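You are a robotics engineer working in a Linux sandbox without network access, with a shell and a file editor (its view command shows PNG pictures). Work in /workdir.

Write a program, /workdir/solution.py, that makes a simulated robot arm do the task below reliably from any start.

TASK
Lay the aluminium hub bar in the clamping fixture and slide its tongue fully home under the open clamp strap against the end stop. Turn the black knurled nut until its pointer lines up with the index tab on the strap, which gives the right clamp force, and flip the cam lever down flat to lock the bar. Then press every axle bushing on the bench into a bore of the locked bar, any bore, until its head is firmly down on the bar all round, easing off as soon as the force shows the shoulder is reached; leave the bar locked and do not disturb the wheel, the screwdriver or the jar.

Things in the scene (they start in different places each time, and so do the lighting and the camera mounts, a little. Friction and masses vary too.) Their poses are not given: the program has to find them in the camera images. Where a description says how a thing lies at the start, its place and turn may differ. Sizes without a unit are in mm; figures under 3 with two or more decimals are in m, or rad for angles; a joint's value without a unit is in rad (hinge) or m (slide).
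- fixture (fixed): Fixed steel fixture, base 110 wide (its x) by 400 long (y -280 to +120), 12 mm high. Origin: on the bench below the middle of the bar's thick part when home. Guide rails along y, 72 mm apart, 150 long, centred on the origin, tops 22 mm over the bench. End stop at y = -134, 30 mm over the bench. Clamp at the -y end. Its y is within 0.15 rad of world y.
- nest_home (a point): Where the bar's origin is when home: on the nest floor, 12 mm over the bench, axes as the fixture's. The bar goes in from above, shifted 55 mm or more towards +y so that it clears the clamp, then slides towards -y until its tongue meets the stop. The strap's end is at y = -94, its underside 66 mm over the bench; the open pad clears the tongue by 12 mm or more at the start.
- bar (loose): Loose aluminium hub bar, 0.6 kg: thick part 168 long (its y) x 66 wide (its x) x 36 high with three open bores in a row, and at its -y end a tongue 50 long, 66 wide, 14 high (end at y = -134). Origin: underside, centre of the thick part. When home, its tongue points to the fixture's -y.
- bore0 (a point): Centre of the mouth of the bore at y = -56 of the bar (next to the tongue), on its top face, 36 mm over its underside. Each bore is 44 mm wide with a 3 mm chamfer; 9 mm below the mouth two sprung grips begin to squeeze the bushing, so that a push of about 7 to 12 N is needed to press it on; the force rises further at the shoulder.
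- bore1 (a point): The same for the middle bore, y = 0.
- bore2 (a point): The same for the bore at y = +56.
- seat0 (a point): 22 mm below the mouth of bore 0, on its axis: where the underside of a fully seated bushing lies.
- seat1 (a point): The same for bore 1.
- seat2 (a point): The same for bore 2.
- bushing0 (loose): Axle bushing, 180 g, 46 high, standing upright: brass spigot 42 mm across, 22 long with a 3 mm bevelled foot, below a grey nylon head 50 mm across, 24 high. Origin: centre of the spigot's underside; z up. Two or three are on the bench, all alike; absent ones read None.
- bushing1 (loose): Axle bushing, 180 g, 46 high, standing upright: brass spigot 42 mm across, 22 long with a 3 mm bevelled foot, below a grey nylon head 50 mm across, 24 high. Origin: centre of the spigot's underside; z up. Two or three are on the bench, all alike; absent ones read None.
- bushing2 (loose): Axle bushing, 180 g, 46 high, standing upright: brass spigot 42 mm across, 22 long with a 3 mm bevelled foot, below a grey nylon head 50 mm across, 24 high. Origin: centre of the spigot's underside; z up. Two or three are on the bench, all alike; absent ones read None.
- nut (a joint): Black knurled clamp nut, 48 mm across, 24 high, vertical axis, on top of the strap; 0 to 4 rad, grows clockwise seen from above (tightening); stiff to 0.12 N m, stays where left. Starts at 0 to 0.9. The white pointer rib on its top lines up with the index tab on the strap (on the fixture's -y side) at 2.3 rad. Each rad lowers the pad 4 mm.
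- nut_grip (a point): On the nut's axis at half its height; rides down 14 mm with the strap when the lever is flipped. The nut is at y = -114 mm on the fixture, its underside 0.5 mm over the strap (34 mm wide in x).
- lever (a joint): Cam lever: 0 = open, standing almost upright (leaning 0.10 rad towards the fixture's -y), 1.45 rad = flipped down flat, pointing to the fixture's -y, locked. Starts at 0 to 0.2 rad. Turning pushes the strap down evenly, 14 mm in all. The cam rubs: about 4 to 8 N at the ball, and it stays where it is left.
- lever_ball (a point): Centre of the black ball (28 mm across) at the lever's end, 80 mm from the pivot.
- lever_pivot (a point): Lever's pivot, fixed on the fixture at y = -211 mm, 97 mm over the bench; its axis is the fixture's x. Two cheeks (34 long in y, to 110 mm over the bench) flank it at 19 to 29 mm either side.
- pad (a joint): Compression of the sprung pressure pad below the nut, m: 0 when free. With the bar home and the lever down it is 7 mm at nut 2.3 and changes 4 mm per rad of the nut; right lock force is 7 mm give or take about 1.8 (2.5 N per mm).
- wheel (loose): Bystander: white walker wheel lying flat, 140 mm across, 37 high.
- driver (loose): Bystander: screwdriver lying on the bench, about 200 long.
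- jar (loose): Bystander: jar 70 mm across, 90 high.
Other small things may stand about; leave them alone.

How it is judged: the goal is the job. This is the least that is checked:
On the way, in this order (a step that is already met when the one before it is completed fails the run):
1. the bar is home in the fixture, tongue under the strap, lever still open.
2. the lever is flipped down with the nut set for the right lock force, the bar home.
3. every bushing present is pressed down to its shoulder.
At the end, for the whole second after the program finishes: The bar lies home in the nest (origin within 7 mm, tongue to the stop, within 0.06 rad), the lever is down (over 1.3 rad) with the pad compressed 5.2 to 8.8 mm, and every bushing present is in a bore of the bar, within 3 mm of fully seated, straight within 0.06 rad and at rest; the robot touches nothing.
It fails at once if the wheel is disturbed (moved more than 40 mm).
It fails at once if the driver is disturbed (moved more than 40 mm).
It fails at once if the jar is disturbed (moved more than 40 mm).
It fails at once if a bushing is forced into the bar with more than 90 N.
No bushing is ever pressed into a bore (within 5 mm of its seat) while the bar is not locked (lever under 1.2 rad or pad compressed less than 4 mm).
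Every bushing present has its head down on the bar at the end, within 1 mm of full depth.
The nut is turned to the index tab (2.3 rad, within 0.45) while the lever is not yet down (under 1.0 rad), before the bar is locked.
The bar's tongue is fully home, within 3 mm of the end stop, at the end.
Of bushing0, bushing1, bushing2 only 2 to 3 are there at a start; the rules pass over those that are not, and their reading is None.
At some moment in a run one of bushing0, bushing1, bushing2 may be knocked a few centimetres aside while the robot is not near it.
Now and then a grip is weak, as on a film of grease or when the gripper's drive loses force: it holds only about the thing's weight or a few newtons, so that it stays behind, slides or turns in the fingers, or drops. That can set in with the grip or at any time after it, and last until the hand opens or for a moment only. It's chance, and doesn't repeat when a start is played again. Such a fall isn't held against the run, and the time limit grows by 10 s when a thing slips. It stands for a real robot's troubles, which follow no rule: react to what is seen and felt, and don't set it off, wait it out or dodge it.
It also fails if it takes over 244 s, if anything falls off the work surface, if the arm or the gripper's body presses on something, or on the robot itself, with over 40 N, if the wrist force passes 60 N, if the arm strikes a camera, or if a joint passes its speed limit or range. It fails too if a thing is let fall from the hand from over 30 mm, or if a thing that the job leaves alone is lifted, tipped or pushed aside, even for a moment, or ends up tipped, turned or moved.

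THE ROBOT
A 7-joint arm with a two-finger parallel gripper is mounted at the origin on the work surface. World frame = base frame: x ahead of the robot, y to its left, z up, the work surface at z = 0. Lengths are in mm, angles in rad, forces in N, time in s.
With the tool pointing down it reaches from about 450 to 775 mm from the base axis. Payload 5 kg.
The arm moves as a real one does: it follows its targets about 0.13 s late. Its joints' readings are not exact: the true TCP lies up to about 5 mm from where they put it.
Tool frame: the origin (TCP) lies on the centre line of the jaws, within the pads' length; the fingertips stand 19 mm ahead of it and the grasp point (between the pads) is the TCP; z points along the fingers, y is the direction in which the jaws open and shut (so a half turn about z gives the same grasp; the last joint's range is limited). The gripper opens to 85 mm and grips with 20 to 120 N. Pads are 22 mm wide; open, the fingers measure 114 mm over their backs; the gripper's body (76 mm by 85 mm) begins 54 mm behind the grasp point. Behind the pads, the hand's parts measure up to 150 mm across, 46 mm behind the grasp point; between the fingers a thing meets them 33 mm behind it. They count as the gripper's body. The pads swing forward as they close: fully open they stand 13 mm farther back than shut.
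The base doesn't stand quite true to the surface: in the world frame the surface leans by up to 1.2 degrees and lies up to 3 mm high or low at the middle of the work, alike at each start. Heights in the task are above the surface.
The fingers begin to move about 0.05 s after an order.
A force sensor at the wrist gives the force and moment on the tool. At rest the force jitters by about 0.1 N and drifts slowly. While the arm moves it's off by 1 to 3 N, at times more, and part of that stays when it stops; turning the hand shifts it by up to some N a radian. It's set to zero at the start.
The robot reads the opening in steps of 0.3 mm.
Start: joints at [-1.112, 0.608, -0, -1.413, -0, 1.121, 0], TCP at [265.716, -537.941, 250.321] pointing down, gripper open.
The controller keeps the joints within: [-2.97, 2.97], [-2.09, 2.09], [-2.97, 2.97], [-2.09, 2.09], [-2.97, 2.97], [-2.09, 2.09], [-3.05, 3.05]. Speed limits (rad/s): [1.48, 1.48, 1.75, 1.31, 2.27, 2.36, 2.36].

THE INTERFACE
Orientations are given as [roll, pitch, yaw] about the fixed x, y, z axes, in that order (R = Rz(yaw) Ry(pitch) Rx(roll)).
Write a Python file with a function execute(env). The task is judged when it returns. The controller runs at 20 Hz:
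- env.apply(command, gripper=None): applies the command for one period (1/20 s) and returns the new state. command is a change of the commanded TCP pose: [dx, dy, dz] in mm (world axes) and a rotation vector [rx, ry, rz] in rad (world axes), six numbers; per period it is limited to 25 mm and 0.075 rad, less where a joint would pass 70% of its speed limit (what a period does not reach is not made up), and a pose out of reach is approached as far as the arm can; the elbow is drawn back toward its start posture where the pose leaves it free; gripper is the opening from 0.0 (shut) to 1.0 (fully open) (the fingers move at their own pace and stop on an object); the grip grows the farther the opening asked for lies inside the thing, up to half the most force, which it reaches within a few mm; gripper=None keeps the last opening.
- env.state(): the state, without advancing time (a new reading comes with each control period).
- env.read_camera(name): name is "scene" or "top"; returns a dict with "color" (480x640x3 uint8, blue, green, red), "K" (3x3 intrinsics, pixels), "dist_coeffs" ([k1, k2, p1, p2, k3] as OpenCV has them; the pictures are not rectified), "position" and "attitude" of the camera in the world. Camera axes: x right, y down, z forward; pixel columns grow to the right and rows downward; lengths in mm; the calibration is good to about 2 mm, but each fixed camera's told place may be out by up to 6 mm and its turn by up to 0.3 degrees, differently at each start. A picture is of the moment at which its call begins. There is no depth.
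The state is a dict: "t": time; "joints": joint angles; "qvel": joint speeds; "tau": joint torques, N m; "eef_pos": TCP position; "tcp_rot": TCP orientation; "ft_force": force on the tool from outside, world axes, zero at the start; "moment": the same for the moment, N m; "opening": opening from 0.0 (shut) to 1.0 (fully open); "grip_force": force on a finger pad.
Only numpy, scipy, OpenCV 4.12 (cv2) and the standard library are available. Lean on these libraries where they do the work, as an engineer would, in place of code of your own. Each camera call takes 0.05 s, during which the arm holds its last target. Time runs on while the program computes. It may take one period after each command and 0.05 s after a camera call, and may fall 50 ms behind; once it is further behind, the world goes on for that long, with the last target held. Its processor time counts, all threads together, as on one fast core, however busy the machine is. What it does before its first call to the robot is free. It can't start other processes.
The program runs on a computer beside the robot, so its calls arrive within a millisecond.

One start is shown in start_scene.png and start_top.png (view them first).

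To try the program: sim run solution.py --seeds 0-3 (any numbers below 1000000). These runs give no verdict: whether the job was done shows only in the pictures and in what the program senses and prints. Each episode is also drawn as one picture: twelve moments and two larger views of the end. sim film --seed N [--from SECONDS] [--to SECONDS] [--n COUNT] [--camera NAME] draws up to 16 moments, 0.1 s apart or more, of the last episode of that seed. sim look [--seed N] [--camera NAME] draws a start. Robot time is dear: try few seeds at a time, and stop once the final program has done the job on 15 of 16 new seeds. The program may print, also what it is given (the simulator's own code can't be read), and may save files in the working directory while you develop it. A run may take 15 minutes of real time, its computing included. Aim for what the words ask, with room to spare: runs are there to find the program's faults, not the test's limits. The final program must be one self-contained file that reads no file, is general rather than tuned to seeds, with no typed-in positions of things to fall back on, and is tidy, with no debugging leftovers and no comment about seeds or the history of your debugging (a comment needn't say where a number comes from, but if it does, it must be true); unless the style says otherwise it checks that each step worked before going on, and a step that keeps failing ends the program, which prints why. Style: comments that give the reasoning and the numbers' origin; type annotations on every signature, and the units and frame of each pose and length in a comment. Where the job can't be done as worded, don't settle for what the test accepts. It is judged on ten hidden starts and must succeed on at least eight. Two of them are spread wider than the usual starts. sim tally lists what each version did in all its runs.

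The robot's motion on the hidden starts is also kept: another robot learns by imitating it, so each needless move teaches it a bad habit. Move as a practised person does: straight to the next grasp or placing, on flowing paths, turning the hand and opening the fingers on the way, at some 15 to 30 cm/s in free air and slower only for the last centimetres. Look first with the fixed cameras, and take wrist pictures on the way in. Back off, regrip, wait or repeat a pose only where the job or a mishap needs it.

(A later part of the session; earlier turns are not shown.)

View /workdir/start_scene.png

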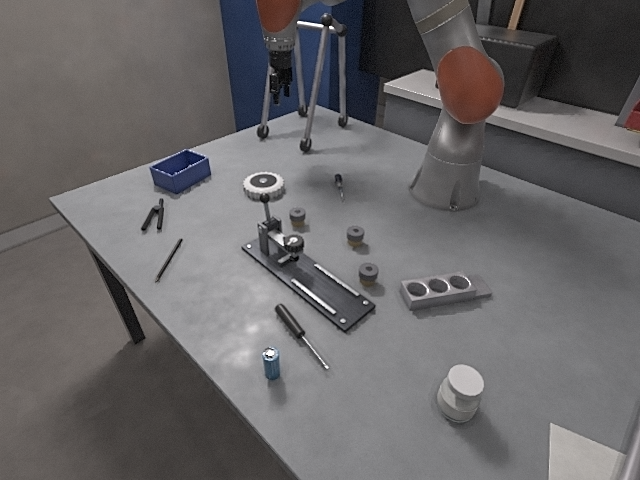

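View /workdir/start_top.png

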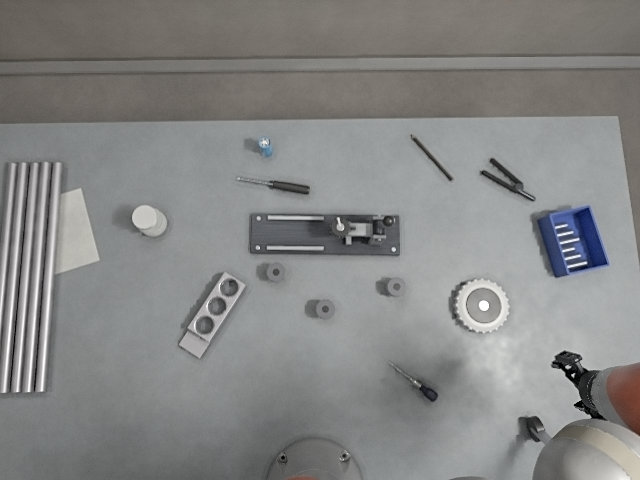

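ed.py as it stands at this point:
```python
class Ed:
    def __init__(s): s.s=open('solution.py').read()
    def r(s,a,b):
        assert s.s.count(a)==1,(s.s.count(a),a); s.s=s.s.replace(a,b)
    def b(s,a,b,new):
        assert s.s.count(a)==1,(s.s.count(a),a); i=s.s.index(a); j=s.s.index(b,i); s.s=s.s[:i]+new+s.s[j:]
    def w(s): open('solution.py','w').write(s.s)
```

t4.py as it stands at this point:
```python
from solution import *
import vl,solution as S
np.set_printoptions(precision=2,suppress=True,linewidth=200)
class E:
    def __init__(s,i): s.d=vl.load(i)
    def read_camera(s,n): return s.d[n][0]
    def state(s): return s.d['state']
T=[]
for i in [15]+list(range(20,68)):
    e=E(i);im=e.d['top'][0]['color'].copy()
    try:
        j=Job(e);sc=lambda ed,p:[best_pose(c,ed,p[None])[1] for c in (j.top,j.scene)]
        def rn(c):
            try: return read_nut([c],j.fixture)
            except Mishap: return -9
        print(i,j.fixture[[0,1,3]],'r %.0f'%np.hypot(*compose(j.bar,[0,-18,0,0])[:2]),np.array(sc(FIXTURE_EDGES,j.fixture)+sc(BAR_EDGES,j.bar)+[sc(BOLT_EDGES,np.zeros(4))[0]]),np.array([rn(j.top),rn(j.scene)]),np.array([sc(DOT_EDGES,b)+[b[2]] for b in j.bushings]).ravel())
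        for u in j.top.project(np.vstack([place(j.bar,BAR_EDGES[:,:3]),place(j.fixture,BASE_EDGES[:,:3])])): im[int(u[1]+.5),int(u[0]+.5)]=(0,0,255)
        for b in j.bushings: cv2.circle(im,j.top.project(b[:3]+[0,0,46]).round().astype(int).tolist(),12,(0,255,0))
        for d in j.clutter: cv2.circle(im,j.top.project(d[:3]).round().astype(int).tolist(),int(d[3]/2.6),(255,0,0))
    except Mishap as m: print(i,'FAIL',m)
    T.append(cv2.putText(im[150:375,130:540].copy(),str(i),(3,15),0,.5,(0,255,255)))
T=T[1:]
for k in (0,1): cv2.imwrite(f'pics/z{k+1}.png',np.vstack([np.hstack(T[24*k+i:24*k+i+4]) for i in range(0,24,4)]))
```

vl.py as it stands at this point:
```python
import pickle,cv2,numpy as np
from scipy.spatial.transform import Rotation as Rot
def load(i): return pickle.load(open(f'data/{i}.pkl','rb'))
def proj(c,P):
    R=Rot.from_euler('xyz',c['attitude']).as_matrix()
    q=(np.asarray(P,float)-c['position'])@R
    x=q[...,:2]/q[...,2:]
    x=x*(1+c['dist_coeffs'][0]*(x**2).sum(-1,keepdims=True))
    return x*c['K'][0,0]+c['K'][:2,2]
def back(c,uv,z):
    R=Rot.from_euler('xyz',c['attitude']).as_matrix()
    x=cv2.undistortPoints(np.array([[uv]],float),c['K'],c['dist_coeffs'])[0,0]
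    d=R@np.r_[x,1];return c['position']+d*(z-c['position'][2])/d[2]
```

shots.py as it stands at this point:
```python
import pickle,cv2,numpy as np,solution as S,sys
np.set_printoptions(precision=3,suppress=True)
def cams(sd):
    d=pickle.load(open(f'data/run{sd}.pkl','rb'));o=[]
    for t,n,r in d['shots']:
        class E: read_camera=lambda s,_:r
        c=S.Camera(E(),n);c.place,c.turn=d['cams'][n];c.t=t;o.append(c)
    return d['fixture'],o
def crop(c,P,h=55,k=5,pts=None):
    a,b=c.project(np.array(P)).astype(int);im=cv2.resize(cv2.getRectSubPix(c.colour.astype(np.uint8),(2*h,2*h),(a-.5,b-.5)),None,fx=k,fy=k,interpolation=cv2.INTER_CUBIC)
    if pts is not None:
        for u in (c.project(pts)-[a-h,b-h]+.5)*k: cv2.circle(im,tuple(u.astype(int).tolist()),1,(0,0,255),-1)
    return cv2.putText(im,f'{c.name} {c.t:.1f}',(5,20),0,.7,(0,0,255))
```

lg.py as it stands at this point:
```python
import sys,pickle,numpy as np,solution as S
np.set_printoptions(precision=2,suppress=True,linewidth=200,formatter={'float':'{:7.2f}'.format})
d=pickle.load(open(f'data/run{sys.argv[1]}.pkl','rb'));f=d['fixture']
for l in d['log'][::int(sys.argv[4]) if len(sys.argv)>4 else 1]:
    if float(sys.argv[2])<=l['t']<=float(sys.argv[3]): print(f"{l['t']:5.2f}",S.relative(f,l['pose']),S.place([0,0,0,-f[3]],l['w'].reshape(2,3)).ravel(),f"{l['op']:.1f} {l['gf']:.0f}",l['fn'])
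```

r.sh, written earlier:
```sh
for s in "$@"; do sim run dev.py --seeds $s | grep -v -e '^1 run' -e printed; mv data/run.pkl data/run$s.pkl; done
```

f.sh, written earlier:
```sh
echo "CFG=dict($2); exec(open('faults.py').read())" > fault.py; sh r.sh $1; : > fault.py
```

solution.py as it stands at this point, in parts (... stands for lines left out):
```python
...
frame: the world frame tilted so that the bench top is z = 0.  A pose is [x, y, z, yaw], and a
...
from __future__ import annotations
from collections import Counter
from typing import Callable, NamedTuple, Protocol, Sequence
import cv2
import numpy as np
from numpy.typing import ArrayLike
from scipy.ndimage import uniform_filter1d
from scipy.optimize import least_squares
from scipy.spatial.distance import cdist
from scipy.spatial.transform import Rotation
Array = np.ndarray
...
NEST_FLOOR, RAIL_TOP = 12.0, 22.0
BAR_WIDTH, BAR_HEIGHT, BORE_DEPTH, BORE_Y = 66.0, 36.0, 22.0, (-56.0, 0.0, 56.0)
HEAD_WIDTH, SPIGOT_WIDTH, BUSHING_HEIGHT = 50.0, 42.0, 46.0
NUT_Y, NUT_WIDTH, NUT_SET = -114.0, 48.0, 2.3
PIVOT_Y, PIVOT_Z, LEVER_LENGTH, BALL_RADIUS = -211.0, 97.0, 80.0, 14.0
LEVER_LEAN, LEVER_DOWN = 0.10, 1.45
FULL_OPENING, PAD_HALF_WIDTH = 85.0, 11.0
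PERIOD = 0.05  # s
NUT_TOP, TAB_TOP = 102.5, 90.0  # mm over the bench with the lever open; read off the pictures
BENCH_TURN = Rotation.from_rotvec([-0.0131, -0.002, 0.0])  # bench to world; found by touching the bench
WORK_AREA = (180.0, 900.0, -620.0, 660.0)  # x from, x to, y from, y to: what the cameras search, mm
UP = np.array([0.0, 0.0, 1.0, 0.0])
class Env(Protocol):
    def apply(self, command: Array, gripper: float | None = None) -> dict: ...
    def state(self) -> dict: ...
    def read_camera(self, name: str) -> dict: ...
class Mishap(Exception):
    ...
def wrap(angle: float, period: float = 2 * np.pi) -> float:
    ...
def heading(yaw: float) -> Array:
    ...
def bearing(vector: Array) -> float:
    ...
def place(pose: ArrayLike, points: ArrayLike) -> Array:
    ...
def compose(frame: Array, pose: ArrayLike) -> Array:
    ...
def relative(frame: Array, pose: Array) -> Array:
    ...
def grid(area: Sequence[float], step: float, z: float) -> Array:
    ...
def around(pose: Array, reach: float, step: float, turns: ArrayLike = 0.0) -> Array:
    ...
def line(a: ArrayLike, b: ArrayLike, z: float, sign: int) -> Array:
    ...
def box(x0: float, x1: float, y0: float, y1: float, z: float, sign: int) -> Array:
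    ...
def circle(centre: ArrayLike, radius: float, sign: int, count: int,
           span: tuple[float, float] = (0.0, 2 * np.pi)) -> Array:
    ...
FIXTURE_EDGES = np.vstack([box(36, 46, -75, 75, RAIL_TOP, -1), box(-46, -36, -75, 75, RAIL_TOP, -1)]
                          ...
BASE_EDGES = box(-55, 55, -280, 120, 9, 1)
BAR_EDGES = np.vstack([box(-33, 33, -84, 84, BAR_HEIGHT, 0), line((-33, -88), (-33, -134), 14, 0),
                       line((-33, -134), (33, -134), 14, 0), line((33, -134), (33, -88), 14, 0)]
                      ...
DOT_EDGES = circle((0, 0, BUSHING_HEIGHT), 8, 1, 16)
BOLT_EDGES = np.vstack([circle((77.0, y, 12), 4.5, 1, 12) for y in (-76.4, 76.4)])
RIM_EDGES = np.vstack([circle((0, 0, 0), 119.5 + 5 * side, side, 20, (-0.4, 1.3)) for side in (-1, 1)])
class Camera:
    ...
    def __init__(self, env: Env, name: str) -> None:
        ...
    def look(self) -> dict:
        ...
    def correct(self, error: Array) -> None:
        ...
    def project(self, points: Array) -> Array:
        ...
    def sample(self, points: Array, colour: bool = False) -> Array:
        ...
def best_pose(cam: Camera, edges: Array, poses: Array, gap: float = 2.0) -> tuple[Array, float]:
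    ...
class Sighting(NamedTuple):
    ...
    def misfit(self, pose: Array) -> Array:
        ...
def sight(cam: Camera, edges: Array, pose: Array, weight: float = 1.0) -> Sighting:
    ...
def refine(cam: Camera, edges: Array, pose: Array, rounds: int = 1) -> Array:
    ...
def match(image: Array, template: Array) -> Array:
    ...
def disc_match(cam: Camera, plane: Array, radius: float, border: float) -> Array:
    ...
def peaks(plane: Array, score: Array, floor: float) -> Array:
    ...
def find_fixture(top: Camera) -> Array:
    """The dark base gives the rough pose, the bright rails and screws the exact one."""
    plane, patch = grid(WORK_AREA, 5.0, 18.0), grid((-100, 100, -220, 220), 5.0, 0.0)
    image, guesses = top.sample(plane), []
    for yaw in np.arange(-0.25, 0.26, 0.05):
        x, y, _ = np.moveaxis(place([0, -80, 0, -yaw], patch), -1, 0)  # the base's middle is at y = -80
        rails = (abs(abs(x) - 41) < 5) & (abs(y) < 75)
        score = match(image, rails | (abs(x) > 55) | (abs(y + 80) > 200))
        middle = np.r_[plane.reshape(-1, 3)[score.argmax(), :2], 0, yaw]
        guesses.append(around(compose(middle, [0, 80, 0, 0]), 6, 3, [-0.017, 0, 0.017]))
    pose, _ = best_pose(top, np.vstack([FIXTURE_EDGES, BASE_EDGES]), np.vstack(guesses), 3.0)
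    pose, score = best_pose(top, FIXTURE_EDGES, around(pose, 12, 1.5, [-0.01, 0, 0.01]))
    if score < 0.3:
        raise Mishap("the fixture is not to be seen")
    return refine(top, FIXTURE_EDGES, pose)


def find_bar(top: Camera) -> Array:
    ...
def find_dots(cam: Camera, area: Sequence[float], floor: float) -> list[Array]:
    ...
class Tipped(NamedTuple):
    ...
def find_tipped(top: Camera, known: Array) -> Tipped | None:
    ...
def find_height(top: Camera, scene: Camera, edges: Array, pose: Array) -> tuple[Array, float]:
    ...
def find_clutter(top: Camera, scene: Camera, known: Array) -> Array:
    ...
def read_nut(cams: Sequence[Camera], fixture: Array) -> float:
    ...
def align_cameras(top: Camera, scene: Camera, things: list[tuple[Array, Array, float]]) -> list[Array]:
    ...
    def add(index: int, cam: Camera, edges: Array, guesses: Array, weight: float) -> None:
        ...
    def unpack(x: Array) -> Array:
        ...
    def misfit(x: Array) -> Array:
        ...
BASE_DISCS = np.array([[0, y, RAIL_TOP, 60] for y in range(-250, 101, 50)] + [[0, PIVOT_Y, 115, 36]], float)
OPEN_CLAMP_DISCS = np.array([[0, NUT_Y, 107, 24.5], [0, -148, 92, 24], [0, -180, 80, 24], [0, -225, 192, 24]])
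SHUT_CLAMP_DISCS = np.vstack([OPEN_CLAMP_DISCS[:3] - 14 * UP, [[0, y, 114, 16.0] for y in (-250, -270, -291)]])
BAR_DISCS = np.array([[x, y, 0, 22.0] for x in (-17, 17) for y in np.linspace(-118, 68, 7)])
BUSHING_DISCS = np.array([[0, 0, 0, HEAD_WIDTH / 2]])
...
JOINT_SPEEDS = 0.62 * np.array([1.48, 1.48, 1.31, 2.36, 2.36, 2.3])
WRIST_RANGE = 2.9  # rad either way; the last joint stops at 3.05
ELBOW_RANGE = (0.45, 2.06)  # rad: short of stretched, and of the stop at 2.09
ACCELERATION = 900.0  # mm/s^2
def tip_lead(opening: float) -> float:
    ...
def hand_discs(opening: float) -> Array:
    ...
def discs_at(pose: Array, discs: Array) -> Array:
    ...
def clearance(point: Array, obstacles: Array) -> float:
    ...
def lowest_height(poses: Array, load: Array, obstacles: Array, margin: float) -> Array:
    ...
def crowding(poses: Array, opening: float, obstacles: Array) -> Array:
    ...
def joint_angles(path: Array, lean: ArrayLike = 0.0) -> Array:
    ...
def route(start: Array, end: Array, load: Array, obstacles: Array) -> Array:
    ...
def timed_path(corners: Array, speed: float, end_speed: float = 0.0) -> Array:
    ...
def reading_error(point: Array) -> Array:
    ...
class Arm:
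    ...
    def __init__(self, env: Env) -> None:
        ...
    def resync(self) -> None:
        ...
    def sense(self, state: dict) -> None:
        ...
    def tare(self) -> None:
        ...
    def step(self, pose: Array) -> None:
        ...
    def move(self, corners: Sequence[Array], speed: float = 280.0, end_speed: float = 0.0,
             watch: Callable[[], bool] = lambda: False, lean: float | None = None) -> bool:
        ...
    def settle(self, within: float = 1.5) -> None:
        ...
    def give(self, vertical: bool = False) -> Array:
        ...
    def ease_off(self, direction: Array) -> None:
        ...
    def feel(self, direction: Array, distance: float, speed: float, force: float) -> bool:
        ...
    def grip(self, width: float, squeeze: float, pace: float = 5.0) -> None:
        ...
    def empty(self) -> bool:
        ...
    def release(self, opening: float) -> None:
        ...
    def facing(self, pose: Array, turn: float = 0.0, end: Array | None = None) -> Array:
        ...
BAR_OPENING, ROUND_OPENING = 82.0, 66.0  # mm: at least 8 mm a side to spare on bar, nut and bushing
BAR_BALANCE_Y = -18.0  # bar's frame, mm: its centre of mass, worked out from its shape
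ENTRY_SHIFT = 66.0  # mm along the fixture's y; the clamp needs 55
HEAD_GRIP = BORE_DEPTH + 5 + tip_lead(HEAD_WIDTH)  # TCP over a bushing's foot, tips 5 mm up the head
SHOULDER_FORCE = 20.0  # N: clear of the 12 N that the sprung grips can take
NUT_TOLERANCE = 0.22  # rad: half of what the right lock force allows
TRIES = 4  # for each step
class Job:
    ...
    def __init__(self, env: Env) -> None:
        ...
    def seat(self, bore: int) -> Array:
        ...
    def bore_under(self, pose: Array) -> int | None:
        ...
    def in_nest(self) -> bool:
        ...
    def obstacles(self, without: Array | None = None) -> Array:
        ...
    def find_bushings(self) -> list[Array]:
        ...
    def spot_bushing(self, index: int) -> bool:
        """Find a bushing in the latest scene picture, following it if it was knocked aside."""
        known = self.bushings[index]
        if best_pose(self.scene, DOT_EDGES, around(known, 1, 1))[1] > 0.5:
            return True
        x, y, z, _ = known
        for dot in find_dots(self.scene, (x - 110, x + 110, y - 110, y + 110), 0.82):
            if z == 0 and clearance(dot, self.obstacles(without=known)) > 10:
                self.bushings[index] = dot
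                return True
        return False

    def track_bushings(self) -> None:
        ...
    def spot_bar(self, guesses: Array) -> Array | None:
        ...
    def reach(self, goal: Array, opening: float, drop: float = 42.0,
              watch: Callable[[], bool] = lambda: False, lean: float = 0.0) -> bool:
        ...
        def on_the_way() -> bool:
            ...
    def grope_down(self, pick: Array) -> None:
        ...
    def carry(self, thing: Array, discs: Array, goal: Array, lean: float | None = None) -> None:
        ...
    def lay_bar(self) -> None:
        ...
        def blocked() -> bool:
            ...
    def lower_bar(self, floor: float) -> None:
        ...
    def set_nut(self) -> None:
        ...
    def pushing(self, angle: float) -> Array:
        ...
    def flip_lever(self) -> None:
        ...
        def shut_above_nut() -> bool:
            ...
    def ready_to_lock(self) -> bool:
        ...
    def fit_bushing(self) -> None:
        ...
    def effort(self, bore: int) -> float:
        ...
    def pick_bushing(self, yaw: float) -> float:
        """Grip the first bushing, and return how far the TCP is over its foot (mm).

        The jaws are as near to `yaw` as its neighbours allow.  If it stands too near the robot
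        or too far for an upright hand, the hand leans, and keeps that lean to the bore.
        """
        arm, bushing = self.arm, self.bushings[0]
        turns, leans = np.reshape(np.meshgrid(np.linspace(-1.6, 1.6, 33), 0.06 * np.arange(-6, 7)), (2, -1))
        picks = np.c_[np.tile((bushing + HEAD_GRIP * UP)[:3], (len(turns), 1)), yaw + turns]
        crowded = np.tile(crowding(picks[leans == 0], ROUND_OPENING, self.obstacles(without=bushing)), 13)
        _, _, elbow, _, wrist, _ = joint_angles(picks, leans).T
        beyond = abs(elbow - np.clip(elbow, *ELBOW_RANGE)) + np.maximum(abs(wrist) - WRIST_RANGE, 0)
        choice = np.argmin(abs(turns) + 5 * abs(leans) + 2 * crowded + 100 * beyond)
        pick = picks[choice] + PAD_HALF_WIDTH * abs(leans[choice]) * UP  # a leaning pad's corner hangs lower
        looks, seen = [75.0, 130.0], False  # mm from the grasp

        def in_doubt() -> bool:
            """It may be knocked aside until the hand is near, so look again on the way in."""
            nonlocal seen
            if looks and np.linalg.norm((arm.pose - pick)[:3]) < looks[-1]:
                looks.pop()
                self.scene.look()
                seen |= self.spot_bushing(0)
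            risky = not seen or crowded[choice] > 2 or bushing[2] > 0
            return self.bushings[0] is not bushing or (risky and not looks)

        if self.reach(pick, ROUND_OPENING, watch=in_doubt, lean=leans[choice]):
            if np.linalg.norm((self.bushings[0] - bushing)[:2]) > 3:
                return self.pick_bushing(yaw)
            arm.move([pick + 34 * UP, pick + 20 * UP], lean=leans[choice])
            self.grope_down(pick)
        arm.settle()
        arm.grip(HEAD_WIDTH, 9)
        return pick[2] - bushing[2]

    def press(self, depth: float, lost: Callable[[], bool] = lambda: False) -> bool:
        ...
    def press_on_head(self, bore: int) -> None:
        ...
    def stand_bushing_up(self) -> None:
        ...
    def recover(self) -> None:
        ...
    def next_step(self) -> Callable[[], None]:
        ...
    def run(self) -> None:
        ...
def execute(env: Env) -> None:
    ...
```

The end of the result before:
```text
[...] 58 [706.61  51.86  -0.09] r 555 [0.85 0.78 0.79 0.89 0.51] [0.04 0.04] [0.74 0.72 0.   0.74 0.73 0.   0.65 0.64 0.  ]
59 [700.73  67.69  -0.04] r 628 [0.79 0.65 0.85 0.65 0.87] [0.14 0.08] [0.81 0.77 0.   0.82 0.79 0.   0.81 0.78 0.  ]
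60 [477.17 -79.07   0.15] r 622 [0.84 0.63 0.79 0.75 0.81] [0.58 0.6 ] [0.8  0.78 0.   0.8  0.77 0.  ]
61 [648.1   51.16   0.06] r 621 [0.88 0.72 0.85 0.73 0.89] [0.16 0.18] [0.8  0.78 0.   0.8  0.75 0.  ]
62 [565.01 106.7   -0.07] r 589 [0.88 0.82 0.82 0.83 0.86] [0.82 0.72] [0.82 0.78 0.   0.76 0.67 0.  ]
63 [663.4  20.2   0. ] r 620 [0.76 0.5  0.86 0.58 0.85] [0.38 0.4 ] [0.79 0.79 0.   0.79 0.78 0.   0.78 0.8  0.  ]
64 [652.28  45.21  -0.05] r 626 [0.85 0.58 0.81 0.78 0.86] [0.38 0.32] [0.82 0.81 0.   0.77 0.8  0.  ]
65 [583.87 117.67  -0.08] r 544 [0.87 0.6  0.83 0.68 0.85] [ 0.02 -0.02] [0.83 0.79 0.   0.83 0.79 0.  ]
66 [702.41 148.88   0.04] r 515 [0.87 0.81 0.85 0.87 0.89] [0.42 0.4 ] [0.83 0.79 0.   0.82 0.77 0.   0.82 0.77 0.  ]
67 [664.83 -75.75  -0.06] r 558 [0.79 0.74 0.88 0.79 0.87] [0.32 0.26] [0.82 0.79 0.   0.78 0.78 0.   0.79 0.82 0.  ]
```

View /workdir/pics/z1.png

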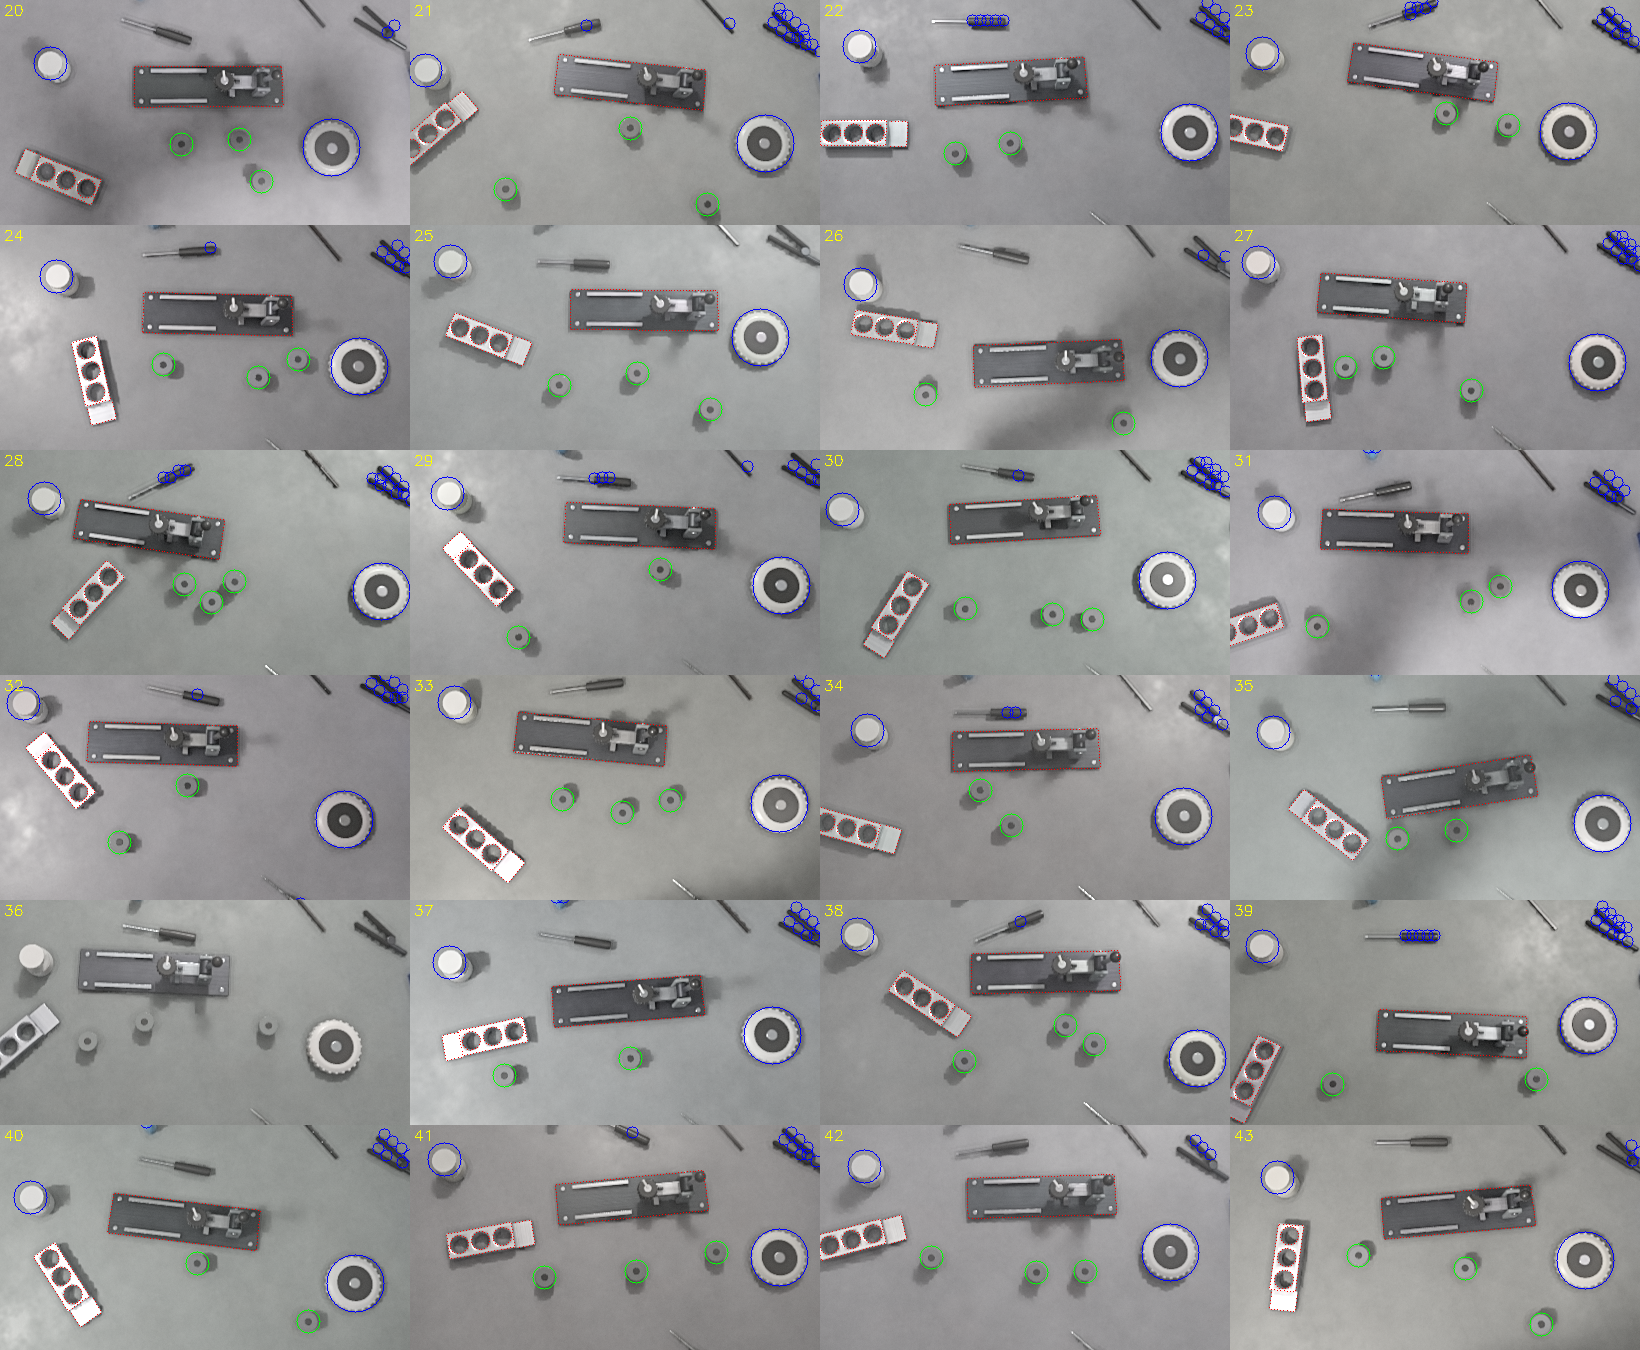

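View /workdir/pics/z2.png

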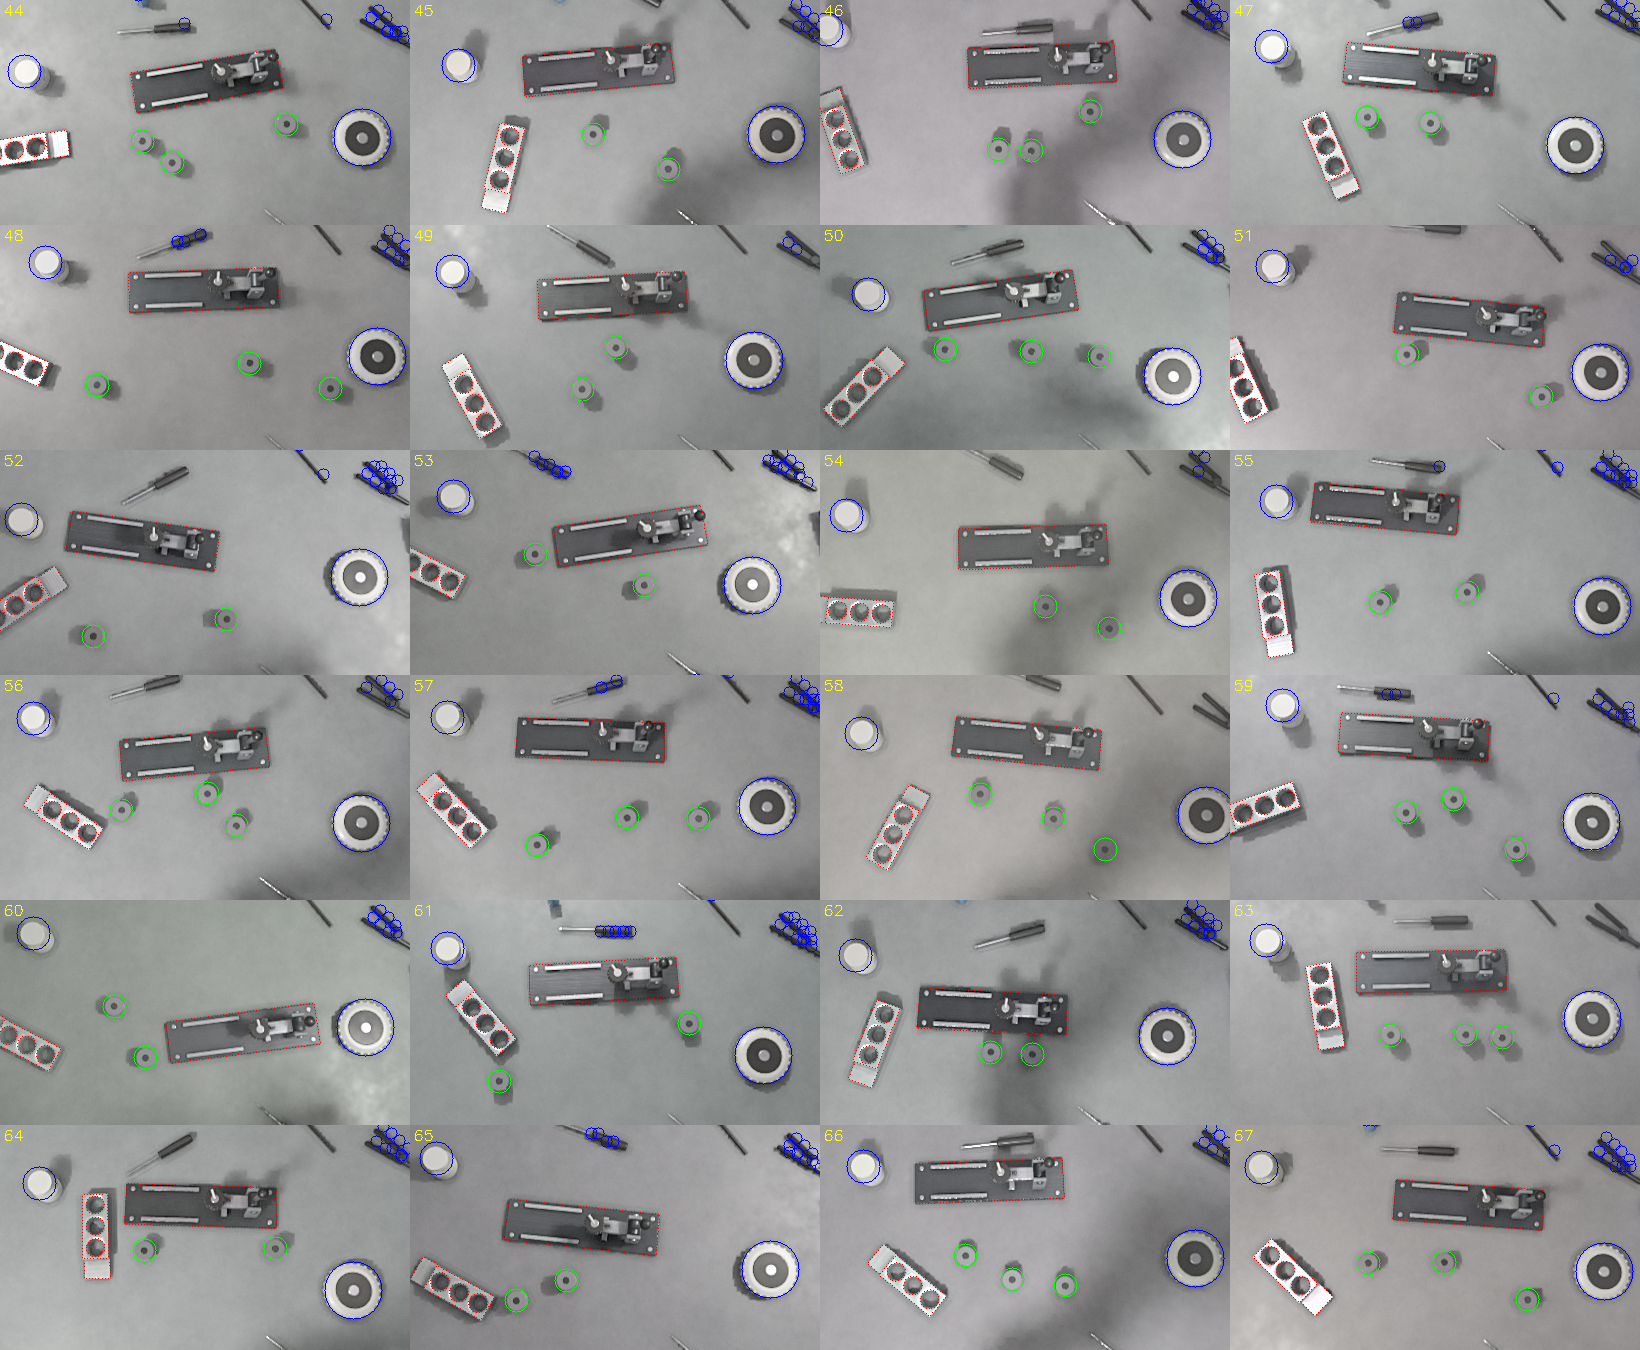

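```bash
cd /workdir; python3 - <<'E'
from ed import Ed
e=Ed()
e.b('    """The dark base gives','    if score < 0.3:','''    """Pairs of bright stripes are tried as the rails; the screws and the base's outline pick the true one."""
    plane, patch = grid(WORK_AREA, 3.0, RAIL_TOP), grid((-54, 54, -90, 90), 3.0, 0.0)
    image, guesses = top.sample(plane), []
    for yaw in np.arange(-0.25, 0.26, 0.05):
        x, y, _ = np.moveaxis(place([0, 0, 0, -yaw], patch), -1, 0)
        rails = (abs(abs(x) - 41) < 5) & (abs(y) < 75)
        guesses += [around(np.r_[spot[:2], 0, yaw], 2, 2, [-0.017, 0, 0.017])
                    for spot in peaks(plane, match(image, rails), 0.0)[:3]]
    pose, _ = best_pose(top, np.vstack([FIXTURE_EDGES, BASE_EDGES]), np.vstack(guesses), 3.0)
    pose, score = best_pose(top, FIXTURE_EDGES, around(pose, 9, 1.5, [-0.01, 0, 0.01]))
''')
e.r('''                self.bushings[index] = dot
                return True''','''                if np.linalg.norm((dot - known)[:2]) > 2:
                    self.bushings[index] = dot
                return True''')
e.r("            if np.linalg.norm((self.bushings[0] - bushing)[:2]) > 3:\n","            if self.bushings[0] is not bushing:\n")
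e.w()
E
sed -i 's/\[15\]+list/list(range(16))+list/; s/T=T\[1:\]/T=T[16:]/' t4.py; OPENBLAS_NUM_THREADS=1 python3 t4.py | cut -c1-72 | awk 'NR<17 || /FAIL/ || /^(36|58|63|60|21) /'; python3 - <<'E'
from solution import *
import vl
from shots import crop
class E:
    def __init__(s,i): s.d=vl.load(i)
    def read_camera(s,n): return s.d[n][0]
    def state(s): return s.d['state']
m=[]
for i in list(range(16))+list(range(20,68)):
    j=Job(E(i));m.append([best_pose(j.top,FIXTURE_EDGES,j.fixture[None])[1],len(j.bushings)])
print(np.min(m,0))
j=Job(E(58));c=j.top;c.t=0;print(c.place-c.told_place,[best_pose(c,BOLT_EDGES[k:k+12],around(np.zeros(4),4,.5)) for k in (0,12)])
E
```

```text
0 [716.74  39.29  -0.15] r 581 [0.86 0.73 0.84 0.77 0.87] [0.24 0.22] [0
1 [527.78 168.38   0.13] r 589 [0.86 0.72 0.84 0.89 0.84] [0.84 0.84] [0
2 [614.57 106.95  -0.12] r 616 [0.88 0.76 0.86 0.69 0.88] [0.36 0.3 ] [0
3 [634.88 -30.92   0.02] r 624 [0.78 0.46 0.85 0.6  0.86] [0.56 0.5 ] [0
4 [714.48  34.39  -0.13] r 527 [0.86 0.77 0.81 0.83 0.86] [0.8  0.78] [0
5 [582.48 191.97  -0.07] r 579 [0.87 0.59 0.85 0.78 0.87] [0.3  0.26] [0
6 [678.75 -24.3   -0.04] r 609 [0.79 0.78 0.77 0.86 0.86] [0.44 0.4 ] [0
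7 [627.56 116.89  -0.08] r 614 [0.87 0.5  0.83 0.58 0.88] [0.16 0.14] [0
8 [549.44  84.71   0.08] r 578 [0.88 0.72 0.82 0.77 0.87] [0.32 0.28] [0
9 [573.35  94.69   0.08] r 573 [0.88 0.54 0.85 0.72 0.85] [0.04 0.04] [0
10 [555.68  99.85  -0.11] r 562 [0.84 0.49 0.82 0.79 0.82] [0.14 0.14] [
11 [575.75 105.84  -0.14] r 456 [0.86 0.83 0.83 0.87 0.84] [0.1  0.06] [
12 [590.81  81.44  -0.1 ] r 684 [0.88 0.59 0.85 0.84 0.85] [0.68 0.68] [
13 [656.14  69.45  -0.07] r 536 [0.81 0.76 0.82 0.6  0.85] [0.02 0.  ] [
14 [572.09  41.92   0.11] r 602 [0.85 0.65 0.83 0.65 0.88] [0.26 0.26] [
15 [655.23 -22.3   -0.14] r 526 [0.77 0.76 0.8  0.62 0.85] [0.14 0.08] [
21 [662.39 -35.26  -0.12] r 666 [0.77 0.61 0.8  0.53 0.86] [0.36 0.36] [
36 [664.31 143.46  -0.03] r 628 [0.84 0.7  0.84 0.61 0.88] [0.82 0.74] [
58 [706.7   51.75  -0.09] r 555 [0.85 0.78 0.79 0.89 0.5 ] [0.04 0.04] [
60 [477.08 -79.16   0.15] r 621 [0.84 0.64 0.79 0.75 0.81] [0.56 0.6 ] [
63 [663.45  20.25   0.  ] r 620 [0.76 0.5  0.86 0.58 0.85] [0.38 0.4 ] [
[0.744 2.   ]
[-1.159  1.259  3.784] [(array([ 0.5, -3.5,  0. ,  0. ]), 0.3704469630693677), (array([0. , 0.5, 0. , 0. ]), 0.8587542563737992)]
```

```bash
cd /workdir; sh r.sh 26; sh f.sh 27 "drops={3:20}"; python3 - <<'E'
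import pickle,numpy as np,cv2
L=pickle.load(open('data/run26.pkl','rb'))['log'];t=np.array([l['t'] for l in L]);P=np.array([l['pose'] for l in L]);v=np.linalg.norm(np.diff(P[:,:3],axis=0),axis=1)/np.diff(t)
im=np.full((1000,1500,3),255,np.uint8)
def pl(x,y,c): cv2.polylines(im,[np.c_[x,y].astype(np.int32)],False,c,1,cv2.LINE_AA)
pl(t[1:]*1480/t[-1],340-v,(255,0,0));pl(t*1480/t[-1],340-P[:,2],(0,0,255));pl([0,1500],[340,340],(0,0,0));pl(750-P[:,1]*1.3,1280-P[:,0]*1.3,(0,120,0))
cv2.imwrite('pics/z1.png',im)
E
```

View /workdir/pics/z1.png

```text
seed 26: stopped at 8.26 s: the force at the wrist passed 60 N (8.26 s, 0.36 s of it while the program computed)
  {'wrist_N': 60.45, 'joint_speed': 0.5}
     0.00 fix [480.82 -29.54   0.     0.06] bar [570.06 326.31   0.     6.15] nut 0.76 [[-162.0, -261.0, 0.0], [-70.0, 243.0, 0.0]]
seed 26 drawn, picture: /workdir/pics/film_103_26.png
seed 27: ran (45.58 s, 0.38 s of it while the program computed)
  {'wrist_N': 29.57, 'joint_speed': 0.62}
     0.00 fix [650.12 160.42   0.    -0.05] bar [449.63 281.37   0.     4.85] nut 0.16 [[-236.0, -303.0, 0.0], [-166.0, -73.0, 0.0], [-198.0, 24.0, 0.0]]
     7.98 feel True [ 0.29 36.11 47.99] gf 71
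     9.68 feel True [ -0.16 -31.57  48.97] gf 68
    15.03 bar seen [ 0.22  1.11 12.    0.  ] 0.84
    17.03 feel True [   0.28 -282.28  130.04] nut 2.34
    23.73 press True [ -0.16 -56.02   0.47] gf 64
    27.33 DROP at [-14.68  44.42 115.31  -3.14]
    27.63 fit bushing: it slipped out of the fingers
    31.53 RECOVERED [-0.01  0.   12.    0.  ] [[6.0, 58.0, 33.0], [-198.0, 24.0, 0.0]]
    37.58 press True [-0.25 56.04 -0.2 ] gf 13
    43.58 press True [0.71 0.07 0.4 ] gf 64
    44.28 done: bar locked, 3 bushings seated
seed 27 drawn, picture: /workdir/pics/film_104_27.png
```

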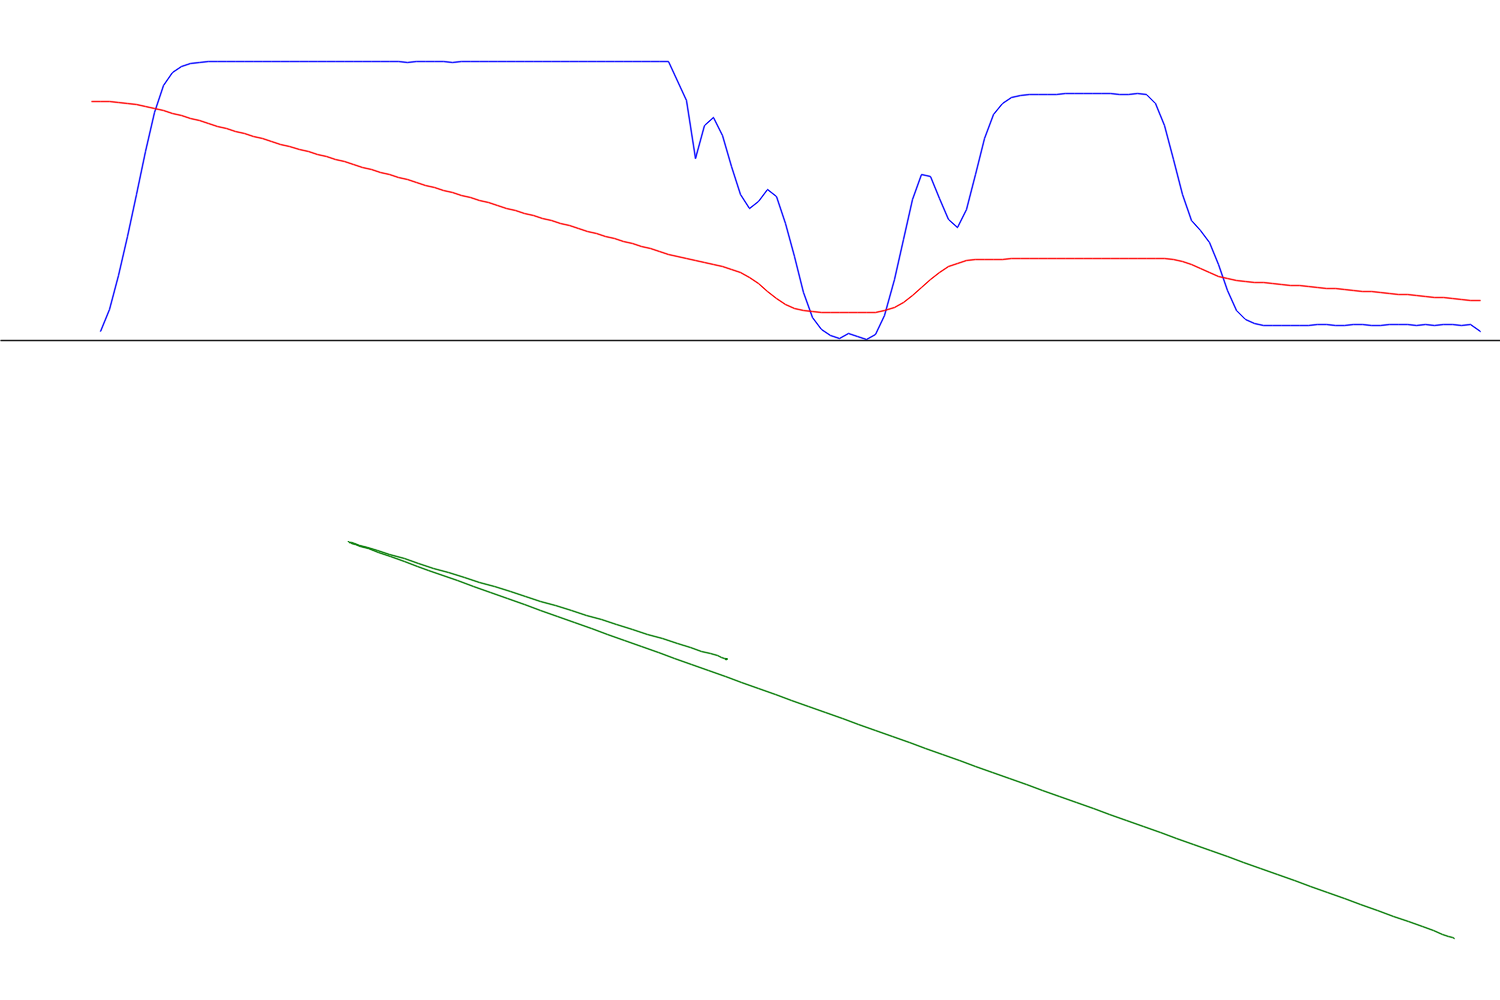

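```bash
cd /workdir; python3 lg.py 26 7.9 8.3; python3 - <<'E'
import pickle,glob,numpy as np
for fn in sorted(glob.glob('data/run*.pkl')):
    L=pickle.load(open(fn,'rb'))['log']
    for i,l in enumerate(L[:-2]):
        if l['fn']=='feel/ease_off':
            print(fn,round(np.hypot(*l['pose'][:2])),[round(k['w'][2]) for k in L[i-3:i+3]]);break
E
```

```text
 7.91 [  -0.19   47.99   43.67    0.00] [   0.19    0.72   -0.45   -0.03   -0.02   -0.02] 64.4 68 f/feel
 7.96 [  -0.18   47.99   42.92   -0.00] [   0.58    0.41   -1.10   -0.04   -0.03   -0.03] 64.4 68 f/feel
 8.01 [  -0.19   47.99   42.17    0.00] [   0.22    0.37   -0.51   -0.04   -0.00   -0.02] 64.4 68 f/feel
 8.06 [  -0.19   47.99   41.42   -0.00] [   0.23    0.36   -0.30   -0.03   -0.03   -0.00] 64.4 68 f/feel
 8.11 [  -0.19   47.99   40.67    0.00] [   0.13    0.42    0.04   -0.03   -0.02   -0.01] 64.4 68 f/feel
 8.16 [  -0.19   47.99   39.92    0.00] [  -0.45    0.28    1.18   -0.05   -0.05    0.00] 64.4 68 f/feel
 8.21 [   0.04   47.99   39.57   -0.00] [ -10.93    1.12   58.19   -0.08    1.35   -0.13] 64.4 75 f/feel
data/run0.pkl 729 [0, 3, 19, 26, 14, 9]
data/run1.pkl 564 [0, 0, 5, 9, 9, 8]
data/run10.pkl 580 [1, 1, 5, 24, 7, 4]
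data/run11.pkl 603 [1, 3, 30, 42, 20, 4]
data/run12.pkl 609 [1, 3, 5, 5, 4, 6]
data/run13.pkl 670 [0, 0, 5, 21, 8, 4]
data/run14.pkl 574 [0, 1, 5, 29, 9, 4]
data/run15.pkl 662 [0, 0, 16, 23, 8, 0]
data/run16.pkl 649 [0, 0, 4, 24, 11, 3]
data/run27.pkl 681 [1, 2, 24, 32, 12, 2]
data/run3.pkl 634 [0, 3, 25, 34, 11, 4]
data/run5.pkl 633 [2, 4, 5, 4, -2, 6]
data/run6.pkl 681 [0, 3, 29, 40, 19, 5]
data/run7.pkl 653 [0, 3, 26, 36, 17, 4]
data/run8.pkl 562 [0, 3, 30, 43, 20, 5]
data/run9.pkl 587 [0, 3, 27, 37, 10, 4]
```

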